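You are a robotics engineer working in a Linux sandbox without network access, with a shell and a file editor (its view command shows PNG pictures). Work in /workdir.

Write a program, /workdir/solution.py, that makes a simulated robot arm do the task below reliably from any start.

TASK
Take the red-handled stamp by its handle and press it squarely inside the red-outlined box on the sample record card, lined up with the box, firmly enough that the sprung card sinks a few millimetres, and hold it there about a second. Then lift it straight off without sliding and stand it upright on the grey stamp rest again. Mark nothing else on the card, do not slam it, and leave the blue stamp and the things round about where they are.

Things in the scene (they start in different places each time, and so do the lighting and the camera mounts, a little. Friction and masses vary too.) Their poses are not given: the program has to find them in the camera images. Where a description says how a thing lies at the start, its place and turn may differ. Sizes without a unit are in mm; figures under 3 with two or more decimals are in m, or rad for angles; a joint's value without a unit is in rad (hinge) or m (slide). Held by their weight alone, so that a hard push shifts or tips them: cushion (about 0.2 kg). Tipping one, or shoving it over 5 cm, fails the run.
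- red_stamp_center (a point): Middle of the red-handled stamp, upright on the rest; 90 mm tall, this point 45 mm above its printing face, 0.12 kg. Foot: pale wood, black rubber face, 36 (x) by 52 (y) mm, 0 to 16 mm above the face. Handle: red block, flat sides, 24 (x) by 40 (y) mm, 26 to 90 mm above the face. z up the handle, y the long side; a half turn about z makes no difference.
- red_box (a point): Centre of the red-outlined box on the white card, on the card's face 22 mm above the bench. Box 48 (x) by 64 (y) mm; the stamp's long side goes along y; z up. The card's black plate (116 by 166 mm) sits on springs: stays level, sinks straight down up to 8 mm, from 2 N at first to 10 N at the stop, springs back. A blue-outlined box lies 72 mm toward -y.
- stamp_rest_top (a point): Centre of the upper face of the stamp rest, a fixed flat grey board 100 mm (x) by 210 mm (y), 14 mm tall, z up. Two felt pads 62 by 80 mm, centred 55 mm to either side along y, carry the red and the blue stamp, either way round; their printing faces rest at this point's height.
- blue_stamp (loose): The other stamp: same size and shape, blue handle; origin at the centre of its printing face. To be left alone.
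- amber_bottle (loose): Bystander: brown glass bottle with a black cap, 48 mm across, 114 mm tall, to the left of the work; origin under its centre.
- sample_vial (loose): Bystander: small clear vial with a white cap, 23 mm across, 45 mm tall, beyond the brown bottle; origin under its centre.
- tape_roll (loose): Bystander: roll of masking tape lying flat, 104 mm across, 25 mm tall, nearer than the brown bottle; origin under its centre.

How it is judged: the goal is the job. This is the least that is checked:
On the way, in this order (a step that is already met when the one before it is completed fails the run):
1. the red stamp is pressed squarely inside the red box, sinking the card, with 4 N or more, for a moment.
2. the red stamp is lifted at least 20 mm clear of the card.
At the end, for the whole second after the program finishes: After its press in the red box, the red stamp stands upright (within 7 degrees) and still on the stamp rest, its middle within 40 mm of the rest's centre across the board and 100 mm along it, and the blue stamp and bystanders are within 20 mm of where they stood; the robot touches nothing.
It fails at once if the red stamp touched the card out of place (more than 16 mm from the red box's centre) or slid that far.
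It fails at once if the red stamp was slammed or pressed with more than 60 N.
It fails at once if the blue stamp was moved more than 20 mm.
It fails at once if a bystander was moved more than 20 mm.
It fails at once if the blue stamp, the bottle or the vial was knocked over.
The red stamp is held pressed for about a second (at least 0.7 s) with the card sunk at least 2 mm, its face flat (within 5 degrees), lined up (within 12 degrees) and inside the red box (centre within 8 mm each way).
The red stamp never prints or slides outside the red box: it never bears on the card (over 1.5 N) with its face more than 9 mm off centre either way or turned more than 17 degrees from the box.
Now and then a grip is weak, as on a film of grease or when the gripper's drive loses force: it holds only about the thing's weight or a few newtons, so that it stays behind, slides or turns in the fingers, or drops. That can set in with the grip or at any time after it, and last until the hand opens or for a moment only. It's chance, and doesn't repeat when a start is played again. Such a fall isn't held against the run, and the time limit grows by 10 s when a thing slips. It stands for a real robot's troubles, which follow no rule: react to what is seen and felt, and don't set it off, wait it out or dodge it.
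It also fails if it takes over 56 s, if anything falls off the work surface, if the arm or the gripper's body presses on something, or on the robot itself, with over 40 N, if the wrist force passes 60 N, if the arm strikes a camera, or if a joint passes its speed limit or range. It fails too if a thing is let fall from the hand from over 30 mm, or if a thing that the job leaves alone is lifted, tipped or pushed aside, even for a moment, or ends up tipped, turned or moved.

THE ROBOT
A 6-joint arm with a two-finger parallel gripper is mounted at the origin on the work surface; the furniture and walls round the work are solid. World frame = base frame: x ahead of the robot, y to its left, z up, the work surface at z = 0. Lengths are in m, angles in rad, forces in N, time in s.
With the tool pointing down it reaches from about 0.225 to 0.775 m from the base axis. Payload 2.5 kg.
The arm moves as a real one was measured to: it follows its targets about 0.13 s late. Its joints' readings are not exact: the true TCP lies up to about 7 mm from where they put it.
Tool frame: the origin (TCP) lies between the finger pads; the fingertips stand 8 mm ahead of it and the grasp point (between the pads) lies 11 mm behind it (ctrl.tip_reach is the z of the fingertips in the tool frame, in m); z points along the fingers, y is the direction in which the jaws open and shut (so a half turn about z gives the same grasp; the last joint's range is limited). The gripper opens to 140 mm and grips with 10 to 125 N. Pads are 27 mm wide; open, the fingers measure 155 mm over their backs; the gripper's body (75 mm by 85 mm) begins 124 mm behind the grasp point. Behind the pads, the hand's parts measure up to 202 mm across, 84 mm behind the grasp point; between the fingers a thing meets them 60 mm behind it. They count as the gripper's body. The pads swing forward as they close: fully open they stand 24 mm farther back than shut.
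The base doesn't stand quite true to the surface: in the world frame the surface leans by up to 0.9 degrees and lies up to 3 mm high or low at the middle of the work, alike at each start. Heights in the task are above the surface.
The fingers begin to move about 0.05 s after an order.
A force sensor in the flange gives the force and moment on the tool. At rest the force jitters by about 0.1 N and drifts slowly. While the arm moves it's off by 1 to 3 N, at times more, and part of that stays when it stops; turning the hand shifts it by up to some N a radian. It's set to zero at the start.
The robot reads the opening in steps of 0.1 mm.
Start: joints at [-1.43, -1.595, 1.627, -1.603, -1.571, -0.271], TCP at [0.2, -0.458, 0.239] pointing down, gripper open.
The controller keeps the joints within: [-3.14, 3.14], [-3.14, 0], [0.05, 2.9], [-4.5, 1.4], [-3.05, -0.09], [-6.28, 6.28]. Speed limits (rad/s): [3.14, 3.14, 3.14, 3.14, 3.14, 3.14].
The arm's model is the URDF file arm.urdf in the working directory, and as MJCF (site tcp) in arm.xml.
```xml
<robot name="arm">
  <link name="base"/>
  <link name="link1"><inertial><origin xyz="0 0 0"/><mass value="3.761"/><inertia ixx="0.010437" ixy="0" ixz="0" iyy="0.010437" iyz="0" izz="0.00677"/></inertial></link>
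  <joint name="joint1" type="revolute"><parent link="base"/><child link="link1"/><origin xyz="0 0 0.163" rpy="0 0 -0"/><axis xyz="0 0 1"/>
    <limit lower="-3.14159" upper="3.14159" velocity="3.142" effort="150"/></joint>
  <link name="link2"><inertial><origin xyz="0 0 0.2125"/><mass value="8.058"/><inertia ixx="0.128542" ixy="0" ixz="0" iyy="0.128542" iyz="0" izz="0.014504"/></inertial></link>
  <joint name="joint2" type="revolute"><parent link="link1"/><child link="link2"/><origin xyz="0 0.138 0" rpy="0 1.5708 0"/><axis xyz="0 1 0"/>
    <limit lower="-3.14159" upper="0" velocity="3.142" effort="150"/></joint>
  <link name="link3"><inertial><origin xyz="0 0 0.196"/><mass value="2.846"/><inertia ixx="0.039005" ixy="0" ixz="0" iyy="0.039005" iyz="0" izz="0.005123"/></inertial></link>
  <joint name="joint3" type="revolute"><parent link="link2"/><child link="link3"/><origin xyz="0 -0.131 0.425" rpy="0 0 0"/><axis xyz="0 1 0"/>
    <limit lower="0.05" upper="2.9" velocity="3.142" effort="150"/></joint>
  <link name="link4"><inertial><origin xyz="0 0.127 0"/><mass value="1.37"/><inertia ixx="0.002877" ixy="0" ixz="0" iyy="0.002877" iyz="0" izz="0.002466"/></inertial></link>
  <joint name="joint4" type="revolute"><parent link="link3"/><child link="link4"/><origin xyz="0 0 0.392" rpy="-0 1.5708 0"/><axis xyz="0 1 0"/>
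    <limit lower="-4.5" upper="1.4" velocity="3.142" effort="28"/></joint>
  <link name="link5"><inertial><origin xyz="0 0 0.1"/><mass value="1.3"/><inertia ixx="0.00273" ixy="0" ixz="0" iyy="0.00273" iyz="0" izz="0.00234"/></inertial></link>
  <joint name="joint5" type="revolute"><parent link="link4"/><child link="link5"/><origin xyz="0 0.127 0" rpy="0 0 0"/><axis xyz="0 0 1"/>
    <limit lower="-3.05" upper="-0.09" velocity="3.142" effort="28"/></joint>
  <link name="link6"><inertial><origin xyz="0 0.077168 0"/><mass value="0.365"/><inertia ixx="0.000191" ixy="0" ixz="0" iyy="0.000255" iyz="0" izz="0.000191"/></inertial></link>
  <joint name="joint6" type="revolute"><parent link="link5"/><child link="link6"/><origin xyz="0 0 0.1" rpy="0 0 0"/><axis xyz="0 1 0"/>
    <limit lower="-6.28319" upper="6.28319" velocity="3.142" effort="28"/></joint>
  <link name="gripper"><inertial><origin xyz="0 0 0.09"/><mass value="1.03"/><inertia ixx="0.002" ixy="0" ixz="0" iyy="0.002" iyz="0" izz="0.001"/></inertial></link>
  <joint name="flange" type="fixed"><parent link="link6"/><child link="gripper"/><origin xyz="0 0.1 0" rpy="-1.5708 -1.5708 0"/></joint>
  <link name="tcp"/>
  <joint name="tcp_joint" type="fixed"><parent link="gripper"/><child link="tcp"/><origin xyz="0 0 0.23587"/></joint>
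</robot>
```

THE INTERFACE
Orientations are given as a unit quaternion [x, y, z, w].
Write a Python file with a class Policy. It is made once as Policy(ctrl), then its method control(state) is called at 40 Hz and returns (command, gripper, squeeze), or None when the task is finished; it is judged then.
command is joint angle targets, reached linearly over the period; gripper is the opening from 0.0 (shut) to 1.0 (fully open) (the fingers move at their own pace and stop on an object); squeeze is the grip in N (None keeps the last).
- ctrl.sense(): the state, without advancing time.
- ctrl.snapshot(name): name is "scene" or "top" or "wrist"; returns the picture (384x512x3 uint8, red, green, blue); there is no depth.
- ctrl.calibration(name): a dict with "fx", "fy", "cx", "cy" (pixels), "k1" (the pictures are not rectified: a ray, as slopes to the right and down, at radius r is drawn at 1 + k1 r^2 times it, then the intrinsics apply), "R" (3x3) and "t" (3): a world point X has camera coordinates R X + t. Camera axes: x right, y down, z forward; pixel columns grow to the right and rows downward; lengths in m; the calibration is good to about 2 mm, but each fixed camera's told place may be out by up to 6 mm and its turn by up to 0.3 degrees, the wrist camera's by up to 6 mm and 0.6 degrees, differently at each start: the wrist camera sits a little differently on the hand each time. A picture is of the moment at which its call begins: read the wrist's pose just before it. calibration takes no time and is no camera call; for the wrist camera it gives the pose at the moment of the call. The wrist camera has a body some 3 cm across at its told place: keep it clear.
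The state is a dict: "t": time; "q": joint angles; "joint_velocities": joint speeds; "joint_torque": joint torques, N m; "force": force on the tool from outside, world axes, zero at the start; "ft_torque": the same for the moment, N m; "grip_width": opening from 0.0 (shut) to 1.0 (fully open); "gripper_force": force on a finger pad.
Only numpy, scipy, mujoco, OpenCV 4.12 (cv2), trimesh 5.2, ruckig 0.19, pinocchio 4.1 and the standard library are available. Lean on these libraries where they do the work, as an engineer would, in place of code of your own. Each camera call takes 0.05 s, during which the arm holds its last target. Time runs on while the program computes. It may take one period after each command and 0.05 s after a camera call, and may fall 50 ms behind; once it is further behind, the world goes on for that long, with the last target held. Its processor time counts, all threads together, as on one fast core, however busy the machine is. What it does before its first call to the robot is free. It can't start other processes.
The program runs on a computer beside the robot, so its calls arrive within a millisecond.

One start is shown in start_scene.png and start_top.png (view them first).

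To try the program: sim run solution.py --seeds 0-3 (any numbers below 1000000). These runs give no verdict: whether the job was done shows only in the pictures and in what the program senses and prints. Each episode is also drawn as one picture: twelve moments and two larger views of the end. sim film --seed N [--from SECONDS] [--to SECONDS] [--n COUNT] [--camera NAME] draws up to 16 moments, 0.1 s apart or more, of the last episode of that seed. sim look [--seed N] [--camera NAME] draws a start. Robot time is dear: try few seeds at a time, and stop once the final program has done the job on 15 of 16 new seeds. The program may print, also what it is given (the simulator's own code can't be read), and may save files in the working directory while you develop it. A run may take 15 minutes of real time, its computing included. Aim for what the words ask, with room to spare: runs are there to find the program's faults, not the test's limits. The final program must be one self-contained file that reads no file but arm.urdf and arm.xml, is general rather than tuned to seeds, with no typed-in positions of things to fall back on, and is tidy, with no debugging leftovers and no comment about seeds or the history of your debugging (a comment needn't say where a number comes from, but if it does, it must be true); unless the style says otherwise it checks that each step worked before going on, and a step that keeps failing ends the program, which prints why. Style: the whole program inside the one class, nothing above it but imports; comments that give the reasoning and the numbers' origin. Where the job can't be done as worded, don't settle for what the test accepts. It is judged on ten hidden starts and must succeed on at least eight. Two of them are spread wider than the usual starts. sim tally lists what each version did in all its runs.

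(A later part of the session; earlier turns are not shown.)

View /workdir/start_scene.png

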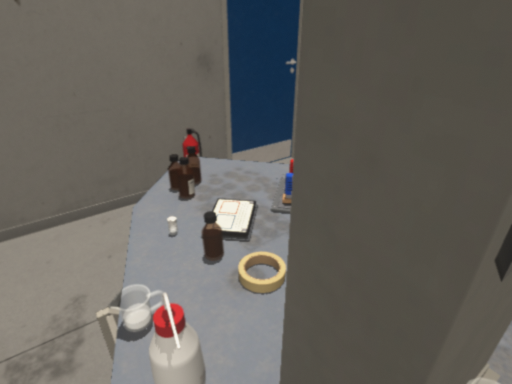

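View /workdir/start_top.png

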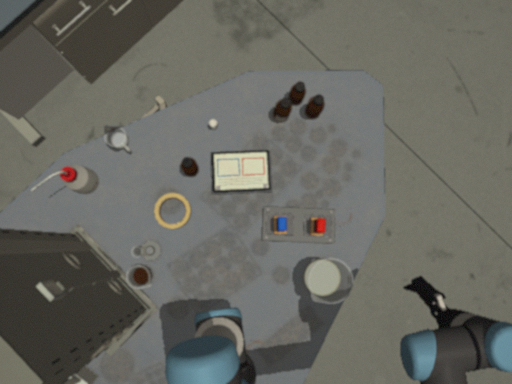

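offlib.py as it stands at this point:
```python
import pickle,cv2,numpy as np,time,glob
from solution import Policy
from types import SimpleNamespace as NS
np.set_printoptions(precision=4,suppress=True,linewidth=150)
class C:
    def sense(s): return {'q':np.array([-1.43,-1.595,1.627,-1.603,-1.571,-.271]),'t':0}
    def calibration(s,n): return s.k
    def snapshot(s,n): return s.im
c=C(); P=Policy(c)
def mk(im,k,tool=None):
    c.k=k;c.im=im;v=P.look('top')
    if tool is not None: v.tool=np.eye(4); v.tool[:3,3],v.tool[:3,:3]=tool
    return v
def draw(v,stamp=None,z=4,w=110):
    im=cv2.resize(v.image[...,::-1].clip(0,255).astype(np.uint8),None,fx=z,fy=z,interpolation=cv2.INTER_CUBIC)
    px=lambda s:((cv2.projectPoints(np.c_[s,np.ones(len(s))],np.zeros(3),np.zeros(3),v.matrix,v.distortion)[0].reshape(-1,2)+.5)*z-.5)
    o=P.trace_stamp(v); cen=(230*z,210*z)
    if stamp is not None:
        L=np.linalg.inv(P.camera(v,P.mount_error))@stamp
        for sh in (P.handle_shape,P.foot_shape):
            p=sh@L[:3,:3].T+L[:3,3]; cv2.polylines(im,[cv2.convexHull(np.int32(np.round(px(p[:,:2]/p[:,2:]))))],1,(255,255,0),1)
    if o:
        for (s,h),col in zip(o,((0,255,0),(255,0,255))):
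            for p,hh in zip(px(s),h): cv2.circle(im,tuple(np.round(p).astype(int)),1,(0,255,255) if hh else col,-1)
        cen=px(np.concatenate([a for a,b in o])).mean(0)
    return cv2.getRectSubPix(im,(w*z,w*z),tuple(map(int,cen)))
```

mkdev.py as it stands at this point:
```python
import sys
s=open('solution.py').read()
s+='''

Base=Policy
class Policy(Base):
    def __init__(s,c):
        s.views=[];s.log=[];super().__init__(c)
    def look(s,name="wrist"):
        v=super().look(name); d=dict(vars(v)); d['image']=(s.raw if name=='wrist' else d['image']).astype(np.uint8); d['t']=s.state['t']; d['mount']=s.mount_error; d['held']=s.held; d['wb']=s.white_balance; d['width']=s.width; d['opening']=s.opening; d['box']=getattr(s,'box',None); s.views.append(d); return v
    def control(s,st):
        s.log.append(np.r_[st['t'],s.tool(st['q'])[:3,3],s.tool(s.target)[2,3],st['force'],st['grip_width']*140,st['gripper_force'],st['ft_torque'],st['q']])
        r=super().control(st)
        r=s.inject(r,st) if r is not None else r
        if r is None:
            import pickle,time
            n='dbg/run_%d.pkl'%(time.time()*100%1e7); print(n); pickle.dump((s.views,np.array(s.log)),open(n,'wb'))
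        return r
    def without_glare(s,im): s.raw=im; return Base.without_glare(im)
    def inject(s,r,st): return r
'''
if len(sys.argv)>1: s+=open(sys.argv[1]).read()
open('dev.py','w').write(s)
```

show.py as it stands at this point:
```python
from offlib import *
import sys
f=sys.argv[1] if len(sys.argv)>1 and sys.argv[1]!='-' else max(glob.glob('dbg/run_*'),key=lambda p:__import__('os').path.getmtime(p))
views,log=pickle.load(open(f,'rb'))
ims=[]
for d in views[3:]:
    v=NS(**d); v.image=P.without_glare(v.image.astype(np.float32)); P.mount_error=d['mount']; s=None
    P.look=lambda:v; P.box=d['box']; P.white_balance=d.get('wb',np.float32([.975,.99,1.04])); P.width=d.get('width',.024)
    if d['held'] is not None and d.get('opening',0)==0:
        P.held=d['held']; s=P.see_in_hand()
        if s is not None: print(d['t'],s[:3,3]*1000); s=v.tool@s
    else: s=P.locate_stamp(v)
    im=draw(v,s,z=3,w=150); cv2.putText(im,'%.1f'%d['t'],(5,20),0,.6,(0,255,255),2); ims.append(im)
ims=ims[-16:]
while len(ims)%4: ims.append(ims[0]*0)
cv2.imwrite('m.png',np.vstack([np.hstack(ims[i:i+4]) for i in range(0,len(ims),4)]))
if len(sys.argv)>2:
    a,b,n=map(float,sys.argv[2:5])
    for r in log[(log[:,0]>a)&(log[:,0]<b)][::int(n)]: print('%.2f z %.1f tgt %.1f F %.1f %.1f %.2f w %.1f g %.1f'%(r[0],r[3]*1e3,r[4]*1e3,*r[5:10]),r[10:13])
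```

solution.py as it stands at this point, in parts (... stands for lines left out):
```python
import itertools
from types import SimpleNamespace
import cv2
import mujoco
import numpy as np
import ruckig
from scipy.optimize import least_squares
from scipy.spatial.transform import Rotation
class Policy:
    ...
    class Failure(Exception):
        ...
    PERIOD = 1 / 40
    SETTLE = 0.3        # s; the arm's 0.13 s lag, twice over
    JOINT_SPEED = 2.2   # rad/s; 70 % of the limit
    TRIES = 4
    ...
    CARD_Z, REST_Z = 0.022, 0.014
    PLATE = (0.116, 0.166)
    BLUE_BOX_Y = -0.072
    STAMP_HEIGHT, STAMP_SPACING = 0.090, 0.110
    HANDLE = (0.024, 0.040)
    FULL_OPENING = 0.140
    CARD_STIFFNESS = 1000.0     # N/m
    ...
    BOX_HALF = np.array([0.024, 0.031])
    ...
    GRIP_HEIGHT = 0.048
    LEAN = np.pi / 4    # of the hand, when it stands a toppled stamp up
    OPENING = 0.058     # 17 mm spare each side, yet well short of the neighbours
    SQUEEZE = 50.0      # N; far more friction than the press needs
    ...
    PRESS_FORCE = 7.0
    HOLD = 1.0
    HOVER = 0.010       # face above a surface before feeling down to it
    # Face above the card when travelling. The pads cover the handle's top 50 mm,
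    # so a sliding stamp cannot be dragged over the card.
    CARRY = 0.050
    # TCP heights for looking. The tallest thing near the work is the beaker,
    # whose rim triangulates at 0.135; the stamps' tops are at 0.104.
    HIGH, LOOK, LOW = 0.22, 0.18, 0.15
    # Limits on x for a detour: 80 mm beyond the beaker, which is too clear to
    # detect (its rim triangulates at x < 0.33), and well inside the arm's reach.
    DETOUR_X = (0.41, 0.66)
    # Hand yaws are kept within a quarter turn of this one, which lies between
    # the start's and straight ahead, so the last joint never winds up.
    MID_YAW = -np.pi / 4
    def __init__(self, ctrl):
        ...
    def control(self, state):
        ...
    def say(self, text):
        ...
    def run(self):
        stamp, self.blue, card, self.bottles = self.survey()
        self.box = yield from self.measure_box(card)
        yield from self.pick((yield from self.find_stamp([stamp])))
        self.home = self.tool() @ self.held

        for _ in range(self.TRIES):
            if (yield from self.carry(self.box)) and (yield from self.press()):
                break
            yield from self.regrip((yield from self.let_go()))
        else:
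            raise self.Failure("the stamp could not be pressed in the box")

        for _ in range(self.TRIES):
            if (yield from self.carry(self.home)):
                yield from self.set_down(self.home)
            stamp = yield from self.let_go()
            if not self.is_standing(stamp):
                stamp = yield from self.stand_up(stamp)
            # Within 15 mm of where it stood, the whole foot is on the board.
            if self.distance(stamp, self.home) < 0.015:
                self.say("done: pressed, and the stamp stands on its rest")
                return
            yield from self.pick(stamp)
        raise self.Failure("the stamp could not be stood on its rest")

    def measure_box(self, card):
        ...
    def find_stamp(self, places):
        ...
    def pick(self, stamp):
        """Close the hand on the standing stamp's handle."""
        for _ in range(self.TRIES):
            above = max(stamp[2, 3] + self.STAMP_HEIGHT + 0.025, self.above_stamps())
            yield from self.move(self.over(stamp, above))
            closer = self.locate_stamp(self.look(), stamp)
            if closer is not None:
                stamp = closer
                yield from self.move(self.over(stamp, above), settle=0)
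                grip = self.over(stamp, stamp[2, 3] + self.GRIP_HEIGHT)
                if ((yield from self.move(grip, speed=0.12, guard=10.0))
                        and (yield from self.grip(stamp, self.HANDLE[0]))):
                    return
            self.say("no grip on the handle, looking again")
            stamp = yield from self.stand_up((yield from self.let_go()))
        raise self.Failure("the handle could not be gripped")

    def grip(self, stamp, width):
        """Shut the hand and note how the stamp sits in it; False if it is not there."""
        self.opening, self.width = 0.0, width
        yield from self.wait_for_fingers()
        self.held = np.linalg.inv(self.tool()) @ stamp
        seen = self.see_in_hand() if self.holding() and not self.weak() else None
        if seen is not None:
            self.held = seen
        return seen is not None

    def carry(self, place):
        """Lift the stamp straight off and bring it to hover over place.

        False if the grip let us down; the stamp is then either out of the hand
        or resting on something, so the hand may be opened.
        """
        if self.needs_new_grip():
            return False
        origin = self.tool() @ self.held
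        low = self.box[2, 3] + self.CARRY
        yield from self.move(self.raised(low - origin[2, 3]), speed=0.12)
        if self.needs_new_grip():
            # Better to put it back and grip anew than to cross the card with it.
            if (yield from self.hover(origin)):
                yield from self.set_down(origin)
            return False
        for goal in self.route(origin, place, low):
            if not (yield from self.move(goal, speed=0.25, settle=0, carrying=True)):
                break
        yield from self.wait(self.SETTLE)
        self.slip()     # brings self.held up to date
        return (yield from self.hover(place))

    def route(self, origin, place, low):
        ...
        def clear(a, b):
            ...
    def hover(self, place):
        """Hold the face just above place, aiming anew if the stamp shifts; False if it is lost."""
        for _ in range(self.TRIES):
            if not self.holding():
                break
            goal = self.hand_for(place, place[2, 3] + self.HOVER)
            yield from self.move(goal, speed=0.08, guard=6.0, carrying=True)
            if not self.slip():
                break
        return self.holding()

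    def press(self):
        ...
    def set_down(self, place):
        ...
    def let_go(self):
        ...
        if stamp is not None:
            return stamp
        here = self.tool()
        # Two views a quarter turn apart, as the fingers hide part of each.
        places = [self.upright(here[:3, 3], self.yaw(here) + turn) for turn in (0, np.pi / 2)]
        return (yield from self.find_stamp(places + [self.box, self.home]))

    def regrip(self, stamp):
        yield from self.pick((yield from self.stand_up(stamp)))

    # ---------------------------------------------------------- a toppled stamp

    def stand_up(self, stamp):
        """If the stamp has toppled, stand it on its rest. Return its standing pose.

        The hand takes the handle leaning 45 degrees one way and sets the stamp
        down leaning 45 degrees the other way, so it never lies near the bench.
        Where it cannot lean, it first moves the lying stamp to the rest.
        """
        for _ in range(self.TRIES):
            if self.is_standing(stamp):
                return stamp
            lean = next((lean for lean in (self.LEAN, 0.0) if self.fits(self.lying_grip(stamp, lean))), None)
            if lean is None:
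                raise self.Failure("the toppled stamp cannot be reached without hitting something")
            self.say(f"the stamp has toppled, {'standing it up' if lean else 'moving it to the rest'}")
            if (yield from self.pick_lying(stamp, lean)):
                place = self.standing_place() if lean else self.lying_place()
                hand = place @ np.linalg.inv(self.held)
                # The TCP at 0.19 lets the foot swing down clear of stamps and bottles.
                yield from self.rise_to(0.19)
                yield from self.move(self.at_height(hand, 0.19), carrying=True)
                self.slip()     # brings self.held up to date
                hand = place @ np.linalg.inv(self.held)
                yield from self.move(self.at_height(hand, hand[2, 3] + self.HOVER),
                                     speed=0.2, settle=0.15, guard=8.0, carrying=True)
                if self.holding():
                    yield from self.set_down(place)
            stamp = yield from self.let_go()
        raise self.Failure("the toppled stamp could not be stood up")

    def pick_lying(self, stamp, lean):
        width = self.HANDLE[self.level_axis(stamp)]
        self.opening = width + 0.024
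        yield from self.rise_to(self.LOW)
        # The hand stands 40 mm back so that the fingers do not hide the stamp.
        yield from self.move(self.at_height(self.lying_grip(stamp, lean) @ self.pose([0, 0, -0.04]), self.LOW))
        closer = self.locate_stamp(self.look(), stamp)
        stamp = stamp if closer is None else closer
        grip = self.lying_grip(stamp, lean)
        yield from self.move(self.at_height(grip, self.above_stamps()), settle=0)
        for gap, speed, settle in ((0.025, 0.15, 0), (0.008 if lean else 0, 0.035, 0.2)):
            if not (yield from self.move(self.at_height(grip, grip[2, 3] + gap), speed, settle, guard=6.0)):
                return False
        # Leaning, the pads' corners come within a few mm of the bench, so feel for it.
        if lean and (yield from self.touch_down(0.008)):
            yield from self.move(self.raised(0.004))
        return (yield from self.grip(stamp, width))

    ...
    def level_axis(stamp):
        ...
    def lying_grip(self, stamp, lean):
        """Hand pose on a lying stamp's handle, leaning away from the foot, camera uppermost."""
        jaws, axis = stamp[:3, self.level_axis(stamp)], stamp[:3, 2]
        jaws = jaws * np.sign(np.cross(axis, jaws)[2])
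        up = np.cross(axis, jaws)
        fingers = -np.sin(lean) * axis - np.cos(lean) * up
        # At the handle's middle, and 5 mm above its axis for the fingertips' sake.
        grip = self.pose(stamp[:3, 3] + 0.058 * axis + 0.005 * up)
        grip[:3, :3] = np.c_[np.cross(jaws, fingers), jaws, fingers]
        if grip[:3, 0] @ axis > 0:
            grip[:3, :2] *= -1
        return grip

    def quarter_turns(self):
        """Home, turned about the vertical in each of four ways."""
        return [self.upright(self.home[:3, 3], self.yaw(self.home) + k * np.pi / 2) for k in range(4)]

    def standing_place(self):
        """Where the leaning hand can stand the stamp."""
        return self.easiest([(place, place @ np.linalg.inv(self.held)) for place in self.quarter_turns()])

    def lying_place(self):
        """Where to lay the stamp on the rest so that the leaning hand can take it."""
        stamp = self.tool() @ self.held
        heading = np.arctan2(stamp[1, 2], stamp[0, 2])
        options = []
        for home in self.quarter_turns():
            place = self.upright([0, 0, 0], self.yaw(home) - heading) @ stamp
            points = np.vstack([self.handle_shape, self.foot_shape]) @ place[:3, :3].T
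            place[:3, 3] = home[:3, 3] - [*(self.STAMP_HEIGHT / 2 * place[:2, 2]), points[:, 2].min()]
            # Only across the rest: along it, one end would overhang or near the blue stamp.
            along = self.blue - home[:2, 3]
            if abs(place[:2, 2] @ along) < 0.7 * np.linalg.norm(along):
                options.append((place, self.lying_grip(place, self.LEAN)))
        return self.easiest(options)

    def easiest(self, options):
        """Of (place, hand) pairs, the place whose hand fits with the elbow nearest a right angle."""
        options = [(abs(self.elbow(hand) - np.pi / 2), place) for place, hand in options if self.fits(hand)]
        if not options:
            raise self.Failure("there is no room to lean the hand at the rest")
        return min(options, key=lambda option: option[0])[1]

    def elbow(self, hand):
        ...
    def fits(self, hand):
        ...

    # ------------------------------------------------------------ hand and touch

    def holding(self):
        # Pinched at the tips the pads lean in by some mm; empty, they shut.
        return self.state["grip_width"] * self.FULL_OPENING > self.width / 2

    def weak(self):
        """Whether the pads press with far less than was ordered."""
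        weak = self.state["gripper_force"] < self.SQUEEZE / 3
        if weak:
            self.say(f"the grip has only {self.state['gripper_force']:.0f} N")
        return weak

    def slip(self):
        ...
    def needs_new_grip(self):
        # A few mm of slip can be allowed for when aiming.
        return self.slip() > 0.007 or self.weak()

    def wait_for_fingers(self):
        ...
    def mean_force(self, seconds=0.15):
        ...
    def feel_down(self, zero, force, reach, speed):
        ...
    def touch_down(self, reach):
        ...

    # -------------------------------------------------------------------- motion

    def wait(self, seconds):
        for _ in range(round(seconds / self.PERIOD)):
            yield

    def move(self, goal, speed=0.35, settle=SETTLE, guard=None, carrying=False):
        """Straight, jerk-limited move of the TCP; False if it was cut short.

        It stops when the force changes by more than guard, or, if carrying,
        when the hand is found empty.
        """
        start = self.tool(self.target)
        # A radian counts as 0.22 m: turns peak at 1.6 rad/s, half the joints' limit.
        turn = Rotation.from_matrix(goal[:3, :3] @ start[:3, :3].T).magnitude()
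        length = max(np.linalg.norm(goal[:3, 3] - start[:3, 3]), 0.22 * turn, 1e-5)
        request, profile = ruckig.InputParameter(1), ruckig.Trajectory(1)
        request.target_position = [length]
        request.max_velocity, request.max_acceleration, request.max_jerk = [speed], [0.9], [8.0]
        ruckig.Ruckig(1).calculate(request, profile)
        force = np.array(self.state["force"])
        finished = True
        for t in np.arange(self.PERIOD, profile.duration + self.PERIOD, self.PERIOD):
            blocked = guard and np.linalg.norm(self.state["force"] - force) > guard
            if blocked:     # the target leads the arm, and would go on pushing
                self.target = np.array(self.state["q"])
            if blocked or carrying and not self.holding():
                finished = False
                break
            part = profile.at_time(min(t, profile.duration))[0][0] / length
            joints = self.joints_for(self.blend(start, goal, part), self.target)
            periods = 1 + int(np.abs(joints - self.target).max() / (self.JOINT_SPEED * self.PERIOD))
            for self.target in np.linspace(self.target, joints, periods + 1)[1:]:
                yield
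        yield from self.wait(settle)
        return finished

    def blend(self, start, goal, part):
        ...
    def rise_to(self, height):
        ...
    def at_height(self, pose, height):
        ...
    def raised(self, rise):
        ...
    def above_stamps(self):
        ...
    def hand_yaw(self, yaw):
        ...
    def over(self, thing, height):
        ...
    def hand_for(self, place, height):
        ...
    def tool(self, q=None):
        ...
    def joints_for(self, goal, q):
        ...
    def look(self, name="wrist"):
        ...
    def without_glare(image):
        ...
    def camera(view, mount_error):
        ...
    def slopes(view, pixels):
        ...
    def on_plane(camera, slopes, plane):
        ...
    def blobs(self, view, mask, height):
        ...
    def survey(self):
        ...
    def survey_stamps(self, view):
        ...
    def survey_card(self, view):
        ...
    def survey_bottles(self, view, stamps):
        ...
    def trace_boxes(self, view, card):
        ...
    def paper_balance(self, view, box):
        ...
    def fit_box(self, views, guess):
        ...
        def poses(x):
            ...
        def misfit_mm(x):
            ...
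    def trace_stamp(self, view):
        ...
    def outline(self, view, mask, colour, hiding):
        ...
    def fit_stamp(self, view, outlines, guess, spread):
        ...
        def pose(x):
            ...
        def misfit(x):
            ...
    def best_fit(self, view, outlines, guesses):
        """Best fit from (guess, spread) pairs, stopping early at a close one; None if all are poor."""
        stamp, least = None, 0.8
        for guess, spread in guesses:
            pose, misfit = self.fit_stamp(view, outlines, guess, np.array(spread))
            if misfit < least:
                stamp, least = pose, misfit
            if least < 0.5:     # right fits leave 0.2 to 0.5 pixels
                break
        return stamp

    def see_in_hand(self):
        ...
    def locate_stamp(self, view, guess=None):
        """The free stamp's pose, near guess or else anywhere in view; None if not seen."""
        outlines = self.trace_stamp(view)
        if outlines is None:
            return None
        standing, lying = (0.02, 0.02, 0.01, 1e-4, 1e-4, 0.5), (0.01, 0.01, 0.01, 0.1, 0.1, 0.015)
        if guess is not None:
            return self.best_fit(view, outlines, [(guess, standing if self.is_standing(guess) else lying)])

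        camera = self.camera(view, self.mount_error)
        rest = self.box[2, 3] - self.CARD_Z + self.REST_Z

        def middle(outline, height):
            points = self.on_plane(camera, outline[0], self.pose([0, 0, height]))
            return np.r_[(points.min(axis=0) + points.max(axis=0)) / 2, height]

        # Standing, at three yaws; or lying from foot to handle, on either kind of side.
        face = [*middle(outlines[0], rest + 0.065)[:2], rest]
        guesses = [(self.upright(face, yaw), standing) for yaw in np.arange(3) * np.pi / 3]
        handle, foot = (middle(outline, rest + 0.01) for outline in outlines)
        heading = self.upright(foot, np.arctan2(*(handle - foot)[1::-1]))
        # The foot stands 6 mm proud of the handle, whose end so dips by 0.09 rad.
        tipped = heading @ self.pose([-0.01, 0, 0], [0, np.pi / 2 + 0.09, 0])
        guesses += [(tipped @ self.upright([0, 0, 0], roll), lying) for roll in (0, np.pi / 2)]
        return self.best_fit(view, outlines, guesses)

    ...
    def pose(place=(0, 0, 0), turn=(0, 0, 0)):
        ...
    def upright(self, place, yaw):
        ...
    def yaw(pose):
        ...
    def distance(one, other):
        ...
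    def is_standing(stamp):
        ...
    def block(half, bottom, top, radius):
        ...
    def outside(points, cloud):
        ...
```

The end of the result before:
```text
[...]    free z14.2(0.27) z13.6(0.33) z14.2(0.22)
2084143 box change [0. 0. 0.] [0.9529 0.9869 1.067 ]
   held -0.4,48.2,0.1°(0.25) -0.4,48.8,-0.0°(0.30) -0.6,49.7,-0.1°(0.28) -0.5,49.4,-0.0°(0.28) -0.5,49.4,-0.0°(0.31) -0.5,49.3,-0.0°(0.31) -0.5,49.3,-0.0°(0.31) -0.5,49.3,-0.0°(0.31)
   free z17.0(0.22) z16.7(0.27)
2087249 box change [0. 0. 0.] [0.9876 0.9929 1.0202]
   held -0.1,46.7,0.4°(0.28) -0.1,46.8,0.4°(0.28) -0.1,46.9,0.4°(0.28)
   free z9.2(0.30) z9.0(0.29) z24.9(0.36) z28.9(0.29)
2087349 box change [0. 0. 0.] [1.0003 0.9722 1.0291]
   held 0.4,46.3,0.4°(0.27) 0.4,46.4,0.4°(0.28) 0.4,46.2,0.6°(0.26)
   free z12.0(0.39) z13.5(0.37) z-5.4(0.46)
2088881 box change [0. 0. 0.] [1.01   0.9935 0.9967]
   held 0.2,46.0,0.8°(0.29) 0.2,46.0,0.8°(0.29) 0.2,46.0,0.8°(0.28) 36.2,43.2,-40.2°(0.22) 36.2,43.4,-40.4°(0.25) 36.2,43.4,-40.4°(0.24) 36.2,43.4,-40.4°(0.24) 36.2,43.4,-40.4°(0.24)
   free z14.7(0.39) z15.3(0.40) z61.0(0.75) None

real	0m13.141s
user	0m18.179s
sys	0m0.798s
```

```bash
cd /workdir; cat > off6.py <<'E'
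from offlib import *
views,log=pickle.load(open('dbg/run_2087349.pkl','rb')); d=views[-1]
v=NS(**d); v.image=P.without_glare(v.image.astype(np.float32)); P.mount_error=d['mount'];P.box=d['box'];P.white_balance=d['wb']
s=P.locate_stamp(v); print(s); o=P.trace_stamp(v); C=P.camera(v,P.mount_error)
h=np.arctan2(s[1,2],s[0,2]); p=C[:3,3]+(s[:3,3]-C[:3,3])*(C[2,3]-.019)/(C[2,3]-s[2,3])
g=P.upright(p,h)@P.pose(turn=[0,np.pi/2+.09,0])
s2,m=P.fit_stamp(v,o,g,np.array([1e-4,.01,.01,.1,1e-3,1e-3])); print(s2,m)
s3,m=P.fit_stamp(v,o,s2,np.array([.01,.01,.01,.1,.1,.015])); print(s3,m)
cv2.imwrite('m.png',np.hstack([draw(v,s,6,130),draw(v,s2,6,130)]))
E
python3 off6.py
```

View /workdir/m.png

```text
[[ 0.0664 -0.4166  0.9067  0.6334]
 [-0.0015  0.9086  0.4176 -0.1709]
 [-0.9978 -0.0291  0.0597 -0.0054]
 [ 0.      0.      0.      1.    ]]
[[-0.0815 -0.4361  0.8962  0.6307]
 [-0.0374  0.8999  0.4345 -0.1763]
 [-0.996   0.0019 -0.0897  0.0192]
 [ 0.      0.      0.      1.    ]] 0.8033380737875233
[[ 0.0659 -0.4168  0.9066  0.6334]
 [-0.0007  0.9086  0.4177 -0.1709]
 [-0.9978 -0.0281  0.0596 -0.0056]
 [ 0.      0.      0.      1.    ]] 0.45985795004636526
```

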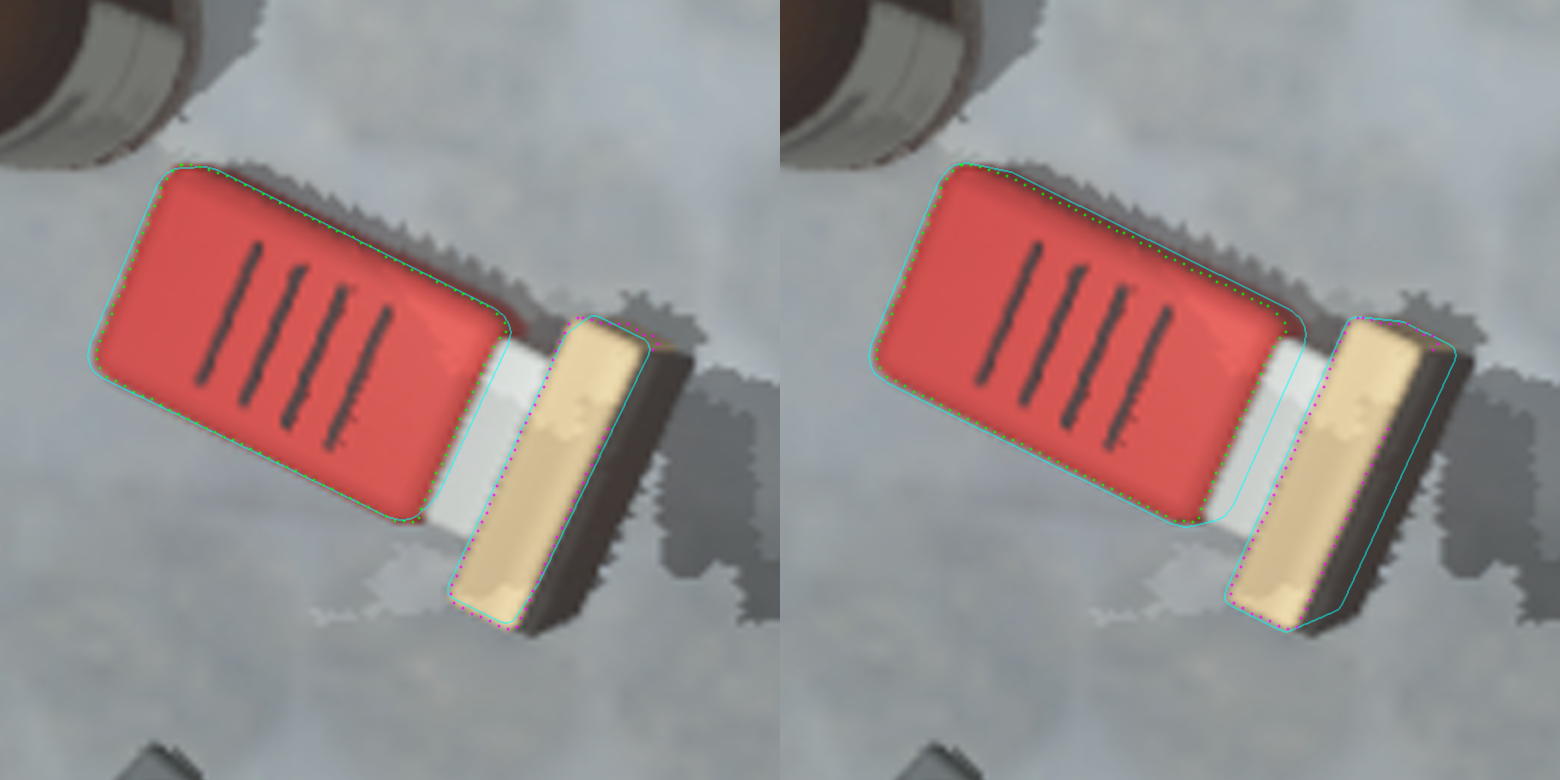

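```bash
cd /workdir; python3 - <<'E'
s=open('solution.py').read()
def rep(a,b,n=1):
    global s
    assert s.count(a)==n,(a,s.count(a)); s=s.replace(a,b)
def between(a,b,new):
    global s
    i=s.index(a); j=s.index(b,i); s=s[:i]+new+s[j:]
between("        yield from self.rise_to(self.LOW)\n        # The hand stands 40","        grip = self.lying_grip(stamp, lean)\n        yield","")
rep('''            lean = next((lean for''','''            stamp = yield from self.inspect_lying(stamp)
            lean = next((lean for''')
rep("    def pick_lying(",'''    def inspect_lying(self, stamp):
        """Measure again with the camera over the neck, where no part hides another's edge."""
        yield from self.rise_to(self.LOW)
        axis = stamp[:2, 2] / np.linalg.norm(stamp[:2, 2])
        # The camera sits 68 mm toward the foot from the TCP, so 27 mm along the stamp.
        hand = self.upright([*(stamp[:2, 3] + 0.095 * axis), self.LOW], np.arctan2(-axis[1], -axis[0]))
        yield from self.move(hand @ self.pose(turn=[np.pi, 0, 0]))
        closer = self.locate_stamp(self.look())
        if closer is None or self.is_standing(closer):
            raise self.Failure("it is not clear how the fallen stamp lies")
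        return closer

    def pick_lying(''')
rep("stamp, least = None, 0.8","stamp, least = None, 0.9")
rep("if least < 0.5:     # right fits leave 0.2 to 0.5 pixels","if least < 0.45:    # right fits leave 0.2 to 0.4 pixels")
rep('''        if closer is None or self.is_standing(closer):
            raise self.Failure("it is not clear how the fallen stamp lies")
''','''        if closer is None:
            raise self.Failure("it is not clear how the fallen stamp lies")
''')
rep('''            if self.is_standing(stamp):
                return stamp
            stamp = yield from self.inspect_lying(stamp)
''','''            if not self.is_standing(stamp):
                stamp = yield from self.inspect_lying(stamp)
            if self.is_standing(stamp):
                return stamp
''')
rep('''            stamp = yield from self.let_go()
            if not self.is_standing(stamp):
                stamp = yield from self.stand_up(stamp)
''','''            stamp = yield from self.stand_up((yield from self.let_go()))
''')
rep('''            yield from self.regrip((yield from self.let_go()))
''','''            stamp = yield from self.stand_up((yield from self.let_go()))
            yield from self.pick(stamp)
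''')
between("    def regrip(","    # ---------------------------------------------------------- a toppled","")
rep("(guess, standing if self.is_standing(guess) else lying)","(guess, standing)")
rep("The free stamp's pose, near guess or else anywhere in view; None if not seen.","The free stamp's pose, standing near guess or else anywhere in view; None if not seen.")
open('solution.py','w').write(s)
E
python3 mkdev.py inj_drop.py; sim run dev.py --seeds 101-103
```

```text
seed 101: ran (55.53 s, 0.05 s of it while the program computed)
  peaks (forces smoothed over 0.04 s; joint_speed as a share of its limit): {'wrist_N': 6.37, 'joint_speed': 0.68}
  printed:
      4.3 s  red box at [ 0.6236 -0.0702  0.0256], camera off by [ 4.2 -1.2  0. ] mm
     10.6 s  INJECT
     11.4 s  the stamp has left the hand
     16.9 s  the stamp has toppled, standing it up
     35.8 s  the stamp has left the hand
     46.8 s  held 7.6 N or more, off centre by -0.2 and -0.1 mm, tilted 0.0 degrees
     54.2 s  done: pressed, and the stamp stands on its rest
    dbg/run_2115612.pkl
seed 102: ran (18.27 s, 0.17 s of it while the program computed)
  peaks (forces smoothed over 0.04 s; joint_speed as a share of its limit): {'wrist_N': 4.28, 'joint_speed': 0.54}
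  printed:
      3.7 s  red box at [ 0.5499 -0.3218  0.0192], camera off by [-1.8 -0.5 -0. ] mm
     10.3 s  INJECT
     11.1 s  the stamp has left the hand
     14.0 s  the stamp has toppled, moving it to the rest
     16.9 s  giving up: there is no room to lean the hand at the rest
    dbg/run_2110525.pkl
seed 103: ran (16.81 s, 0.11 s of it while the program computed)
  peaks (forces smoothed over 0.04 s; joint_speed as a share of its limit): {'wrist_N': 2.82, 'joint_speed': 0.68}
  printed:
      4.3 s  red box at [ 0.5906 -0.0362  0.0236], camera off by [ 3.7 -3.6  0. ] mm
     10.9 s  INJECT
     11.8 s  the stamp has left the hand
     15.5 s  giving up: the toppled stamp cannot be reached without hitting something
    dbg/run_2110376.pkl
seed 101 drawn, picture: /workdir/pics/film_22_101.png
seed 102 drawn, picture: /workdir/pics/film_22_102.png
seed 103 drawn, picture: /workdir/pics/film_22_103.png
3 run
```

```bash
cd /workdir; cat > off7.py <<'E'
from offlib import *
for f in ('2110525','2110376'):
    views,log=pickle.load(open(f'dbg/run_{f}.pkl','rb')); v0=NS(**views[0]); v0.image=v0.image.astype(np.float32)
    st,P.blue=P.survey_stamps(v0); P.bottles=P.survey_bottles(v0,[st[:2,3],P.blue]); print('blue',P.blue,'red',st[:2,3])
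    d=views[-1]; v=NS(**d); v.image=P.without_glare(v.image.astype(np.float32)); P.mount_error=d['mount'];P.box=d['box'];P.white_balance=d['wb']; P.target=log[-1,13:19]; P.state={'q':P.target,'t':0}
    def why(h):
        th=np.vstack([P.blue,P.bottles]); col=np.vstack([np.c_[th,np.full(len(th),z)] for z in (.02,.05,.08,.11)]); x,y,z=((col-h[:3,3])@h[:3,:3]).T
        hit=(z<.02)&(abs(x)<.03+.2*np.clip(-z,0,.135))&(abs(y)<.052+.37*np.clip(-z,0,.095))
        print('  hand',h[:3,3],h[:3,2],'elbow',P.elbow(h),P.elbow(P.at_height(h,.19)),'hits',hit.sum(),col[hit][:2],np.c_[x,y,z][hit][:2])
    if f=='2110376':
        s=P.locate_stamp(v); print(s); [why(P.lying_grip(s,l)) for l in (P.LEAN,0)]
    else:
        P.held=d['held']; P.home=[x for x in views if x['held'] is not None][0]; P.home=P.home['tool']@P.home['held']; P.easiest=lambda o:[why(h) for p,h in o]; P.lying_place(); print(P.home[:3,3]); del P.easiest
E
python3 off7.py; python3 show.py dbg/run_2115612.pkl 33 36.5 6 | grep " z "; sim film --seed 101 --from 10.5 --to 37 --n 16 --camera wrist
```

View /workdir/pics/film_22_103.png

```text
blue [ 0.6391 -0.0944] red [0.633  0.0074]
  hand [ 0.6162 -0.0003  0.0363] [ 0.7603  0.0912 -0.6431] elbow 2.4825997958305503 2.3495070605353026 hits 9 [[0.5314 0.0729 0.08  ]
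 [0.5258 0.0731 0.08  ]] [[-0.0155 -0.0827 -0.0859]
 [-0.0191 -0.0835 -0.0901]]
  hand [0.6428 0.0029 0.0363] [-0.7603 -0.0912 -0.6431] elbow nan nan hits 0 [] []
[0.6295 0.0013 0.0091]
blue [ 0.4835 -0.1406] red [ 0.4977 -0.2493]
[[-0.0683 -0.474   0.8779  0.6314]
 [-0.0416  0.8805  0.4722 -0.1786]
 [-0.9968 -0.0043 -0.0799  0.0194]
 [ 0.      0.      0.      1.    ]]
  hand [ 0.6826 -0.151   0.0197] [-0.6691 -0.3633 -0.6484] elbow nan nan hits 492 [[ 0.7637 -0.1769  0.02  ]
 [ 0.7637 -0.1826  0.02  ]] [[-0.0383 -0.0613 -0.045 ]
 [-0.0366 -0.0663 -0.0429]]
  hand [ 0.6826 -0.151   0.0197] [-0.0683 -0.0416 -0.9968] elbow 1.3535547856573378 1.043495507961615 hits 88 [[ 0.7171 -0.1537  0.02  ]
 [ 0.7287 -0.1595  0.05  ]] [[-0.0289 -0.0188 -0.0025]
 [-0.034  -0.0295 -0.033 ]]
33.02 z 132.6 tgt 132.6 F 0.9 1.4 -0.62 w 58.0 g 0.0 [ 0.0208 -0.0157  0.0059]
33.17 z 132.7 tgt 132.6 F 1.1 1.0 -0.21 w 58.0 g 0.0 [-0.0179  0.0033  0.0147]
33.33 z 132.5 tgt 130.0 F 0.6 1.3 0.37 w 58.0 g 0.0 [-0.0379  0.0176  0.0182]
33.48 z 126.7 tgt 114.4 F 0.9 0.4 0.26 w 58.0 g 0.0 [-0.0005 -0.0053  0.005 ]
33.62 z 110.9 tgt 96.4 F 0.4 1.6 0.49 w 58.0 g 0.0 [-0.004  -0.0054  0.0059]
33.77 z 93.1 tgt 78.4 F 0.6 0.5 0.49 w 58.0 g 0.0 [-0.0114  0.002   0.0053]
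33.92 z 75.8 tgt 66.2 F 1.5 1.2 -0.68 w 58.0 g 0.0 [-0.0262  0.0037  0.0342]
34.08 z 66.8 tgt 65.5 F 1.1 0.1 0.15 w 58.0 g 0.0 [-0.0179  0.0248  0.0629]
34.23 z 65.6 tgt 65.5 F 1.2 -0.2 0.65 w 58.0 g 0.0 [-0.0302  0.0204  0.0496]
34.38 z 65.5 tgt 65.5 F 1.1 0.0 0.52 w 58.0 g 0.0 [-0.0193  0.0147  0.0377]
34.52 z 65.5 tgt 65.5 F -3.2 2.6 18.50 w 23.5 g 20.2 [0.6787 1.6702 0.1128]
34.67 z 65.7 tgt 65.5 F 1.2 -0.1 2.25 w 23.0 g 49.0 [-0.0534  0.0204  0.0488]
34.92 z 65.8 tgt 69.9 F 1.0 0.5 -0.91 w 23.8 g 12.1 [-0.0556  0.0118  0.0324]
35.08 z 73.5 tgt 86.7 F 0.6 1.3 -1.27 w 23.8 g 9.7 [-0.0046 -0.0712  0.0154]
35.23 z 90.0 tgt 104.7 F 0.8 0.6 -1.35 w 23.5 g 10.9 [0.0063 0.0561 0.0189]
35.38 z 107.8 tgt 120.7 F 0.8 -0.6 0.11 w 23.2 g 11.8 [-0.0107 -0.0232  0.0182]
35.52 z 120.8 tgt 123.7 F 0.6 0.6 0.81 w 0.1 g 0.0 [ 0.0021 -0.0034  0.0167]
35.67 z 123.5 tgt 123.7 F 0.8 1.0 -0.48 w 0.0 g 0.0 [ 0.0177 -0.0125  0.0018]
35.83 z 123.7 tgt 123.7 F 0.7 1.2 -0.72 w 0.0 g 0.0 [ 0.0113 -0.0071  0.0021]
35.98 z 123.7 tgt 123.7 F 0.7 1.2 -0.83 w 22.3 g 0.0 [ 0.0087 -0.0133  0.0017]
36.12 z 123.7 tgt 123.7 F 0.8 0.8 -0.41 w 57.2 g 0.0 [ 0.009  -0.0084  0.0107]
36.27 z 123.7 tgt 123.7 F 0.8 0.9 -0.55 w 58.0 g 0.0 [ 0.0164 -0.012   0.013 ]
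36.42 z 124.0 tgt 128.1 F 0.9 1.0 -1.14 w 58.0 g 0.0 [-0.0001 -0.0062  0.0167]
picture: /workdir/pics/part_1_101.png
```

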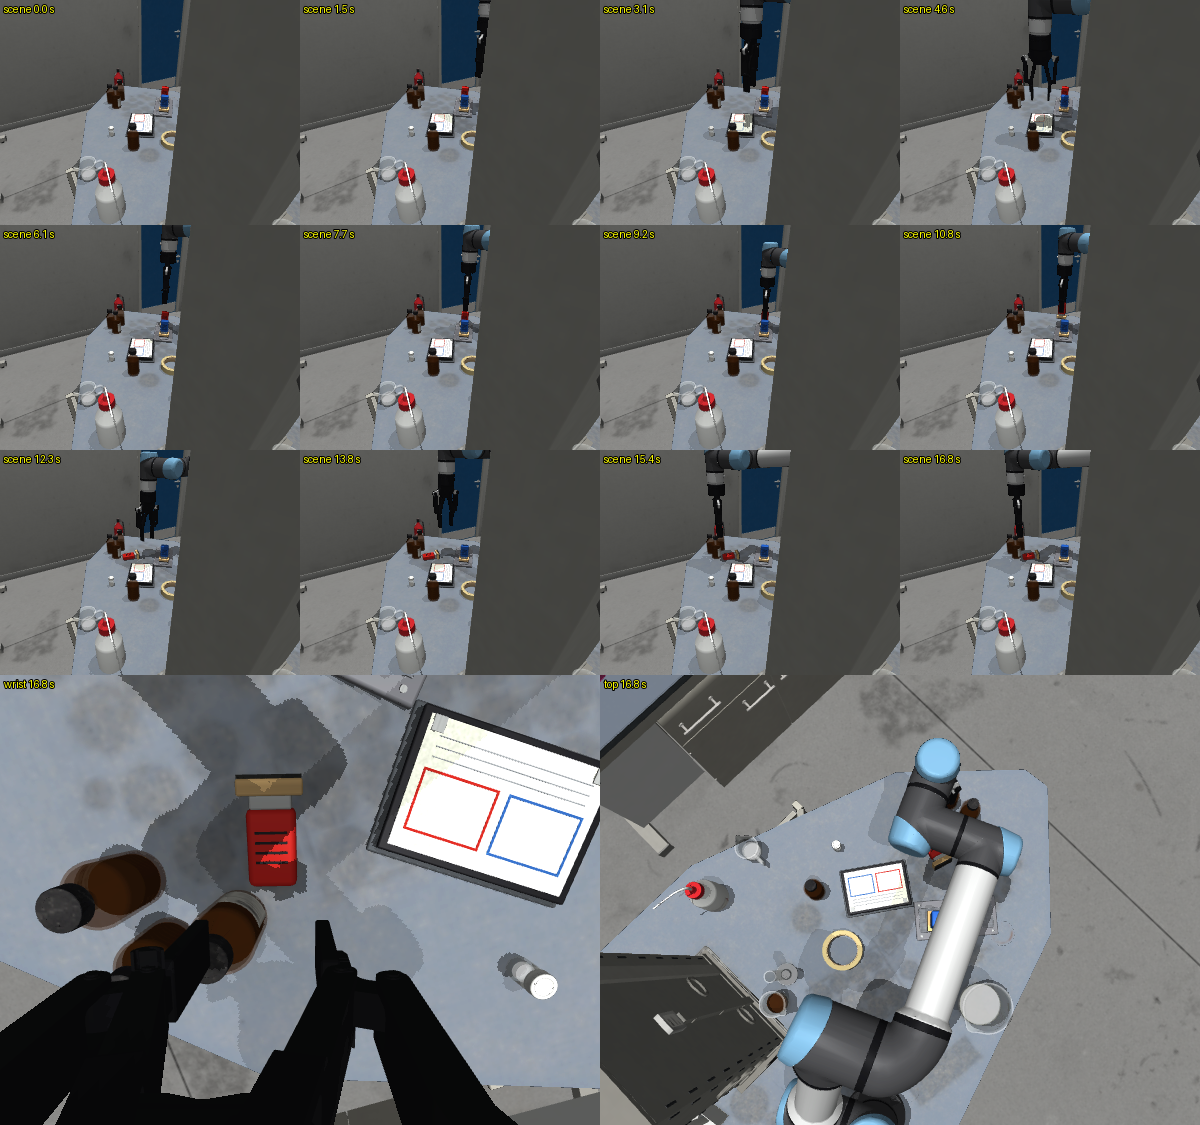

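```bash
cd /workdir; python3 - <<'E'
s=open('solution.py').read()
def rep(a,b,n=1):
    global s
    assert s.count(a)==n,(a,s.count(a)); s=s.replace(a,b)
def between(a,b,new):
    global s
    i=s.index(a); j=s.index(b,i); s=s[:i]+new+s[j:]
between("        yield from self.move(self.raised(low - origin[2, 3]), speed=0.12)","        for goal in self.route",'''        lifted = yield from self.move(self.raised(low - origin[2, 3]), speed=0.12, only_while=self.firm)
        if self.needs_new_grip() or not lifted:
            # Better to put it back and grip anew than to cross the card with it.
            if self.holding():
                height = min((self.tool() @ self.held)[2, 3], origin[2, 3] + self.HOVER)
                yield from self.move(self.hand_for(origin, height), speed=0.08, guard=6.0)
                yield from self.set_down(origin)
            return False
''')
s=s.replace("carrying=True","only_while=self.holding")
rep("guard=None, carrying=False","guard=None, only_while=None")
rep("""        It stops when the force changes by more than guard, or, if carrying,
        when the hand is found empty.""","""        It stops when the force changes by more than guard, or when the test
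        only_while no longer holds.""")
rep("if blocked or carrying and not self.holding():","if blocked or (only_while and not only_while()):")
between("    def weak(self):","    def slip(",'''    def firm(self):
        """Whether the pads press with anything like the force ordered."""
        firm = self.state["gripper_force"] > self.SQUEEZE / 3
        if not firm:
            self.say(f"the grip has only {self.state['gripper_force']:.0f} N")
        return firm

''')
rep("self.holding() and not self.weak()","self.holding() and self.firm()")
rep("> 0.007 or self.weak()","> 0.007 or not self.firm()")
rep("speed=0.25, settle=0, only_while","speed=0.2, settle=0, only_while")
rep("HIGH, LOOK, LOW = 0.22, 0.18, 0.15","HIGH, LOOK = 0.22, 0.18"); s=s.replace("self.LOW","self.LOOK")
between("        # At the handle's middle, and 5 mm","        grip[:3, :3] = np.c_",'''        # Leaning, take the handle's middle; else its lower end, near the centre of
        # mass. Stay 5 mm above its axis to keep the fingertips off the bench.
        grip = self.pose(stamp[:3, 3] + (0.058 if lean else 0.043) * axis + 0.005 * up)
''')
between("    def quarter_turns","    def standing_place",'''    def turned_homes(self):
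        """Home turned about the vertical: by quarter turns first, then askew."""
        return [self.upright(self.home[:3, 3], self.yaw(self.home) + k * np.pi / 2 + skew)
                for skew in (0, 0.4, -0.4) for k in (0, 2, 1, 3)]

''')
s=s.replace("quarter_turns","turned_homes")
between("    def easiest(","    def elbow",'''    def first_fitting(self, options):
        """Of (place, hand) pairs, the first place whose hand fits."""
        for place, hand in options:
            if self.fits(hand):
                return place
        raise self.Failure("there is no room to lean the hand at the rest")

''')
s=s.replace("self.easiest(","self.first_fitting(")
rep("""        return self.first_fitting([(place, place @ np.linalg.inv(self.held)) for place in self.turned_homes()])""","""        to_hand = np.linalg.inv(self.held)
        return self.first_fitting((place, place @ to_hand) for place in self.turned_homes())""")
open('solution.py','w').write(s)
E
python3 mkdev.py inj_drop.py; sim run dev.py --seeds 102-104; awk 'length>110{print FILENAME": "FNR": "length}' solution.py
```

```text
seed 102: ran (61.74 s, 0.29 s of it while the program computed)
  peaks (forces smoothed over 0.04 s; joint_speed as a share of its limit): {'wrist_N': 9.21, 'joint_speed': 0.61}
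  printed:
      3.7 s  red box at [ 0.5499 -0.3218  0.0192], camera off by [-1.8 -0.5 -0. ] mm
     10.3 s  INJECT
     11.1 s  the stamp has left the hand
     14.1 s  the stamp has toppled, moving it to the rest
     19.7 s  the stamp slipped 9 mm and 8 degrees
     25.1 s  the stamp has toppled, standing it up
     51.3 s  held 6.8 N or more, off centre by 0.2 and 0.0 mm, tilted 0.5 degrees
     60.4 s  done: pressed, and the stamp stands on its rest
    dbg/run_2129660.pkl
seed 103: ran (24.17 s)
  peaks (forces smoothed over 0.04 s; joint_speed as a share of its limit): {'wrist_N': 2.82, 'joint_speed': 0.68}
  printed:
      4.3 s  red box at [ 0.5906 -0.0362  0.0236], camera off by [ 3.7 -3.6  0. ] mm
      9.4 s  the grip has only 15 N
      9.7 s  the stamp slipped 4 mm and 0 degrees
      9.7 s  the grip has only 7 N
     18.4 s  INJECT
     19.2 s  the stamp has left the hand
     22.8 s  giving up: the toppled stamp cannot be reached without hitting something
    dbg/run_2125311.pkl
seed 104: ran (56.28 s, 0.13 s of it while the program computed)
  peaks (forces smoothed over 0.04 s; joint_speed as a share of its limit): {'wrist_N': 4.98, 'joint_speed': 0.63}
  printed:
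      3.5 s  red box at [ 0.4829 -0.3722  0.026 ], camera off by [3.4 0.1 0. ] mm
     10.1 s  INJECT
     10.9 s  the stamp has left the hand
     14.7 s  the stamp has toppled, standing it up
     32.1 s  the grip has only 16 N
     32.4 s  the grip has only 12 N
     46.9 s  held 6.7 N or more, off centre by 0.1 and -0.1 mm, tilted 0.1 degrees
     54.9 s  done: pressed, and the stamp stands on its rest
    dbg/run_2130215.pkl
seed 102 drawn, picture: /workdir/pics/film_25_102.png
seed 103 drawn, picture: /workdir/pics/film_25_103.png
seed 104 drawn, picture: /workdir/pics/film_25_104.png
3 run
solution.py: 428: 114
```

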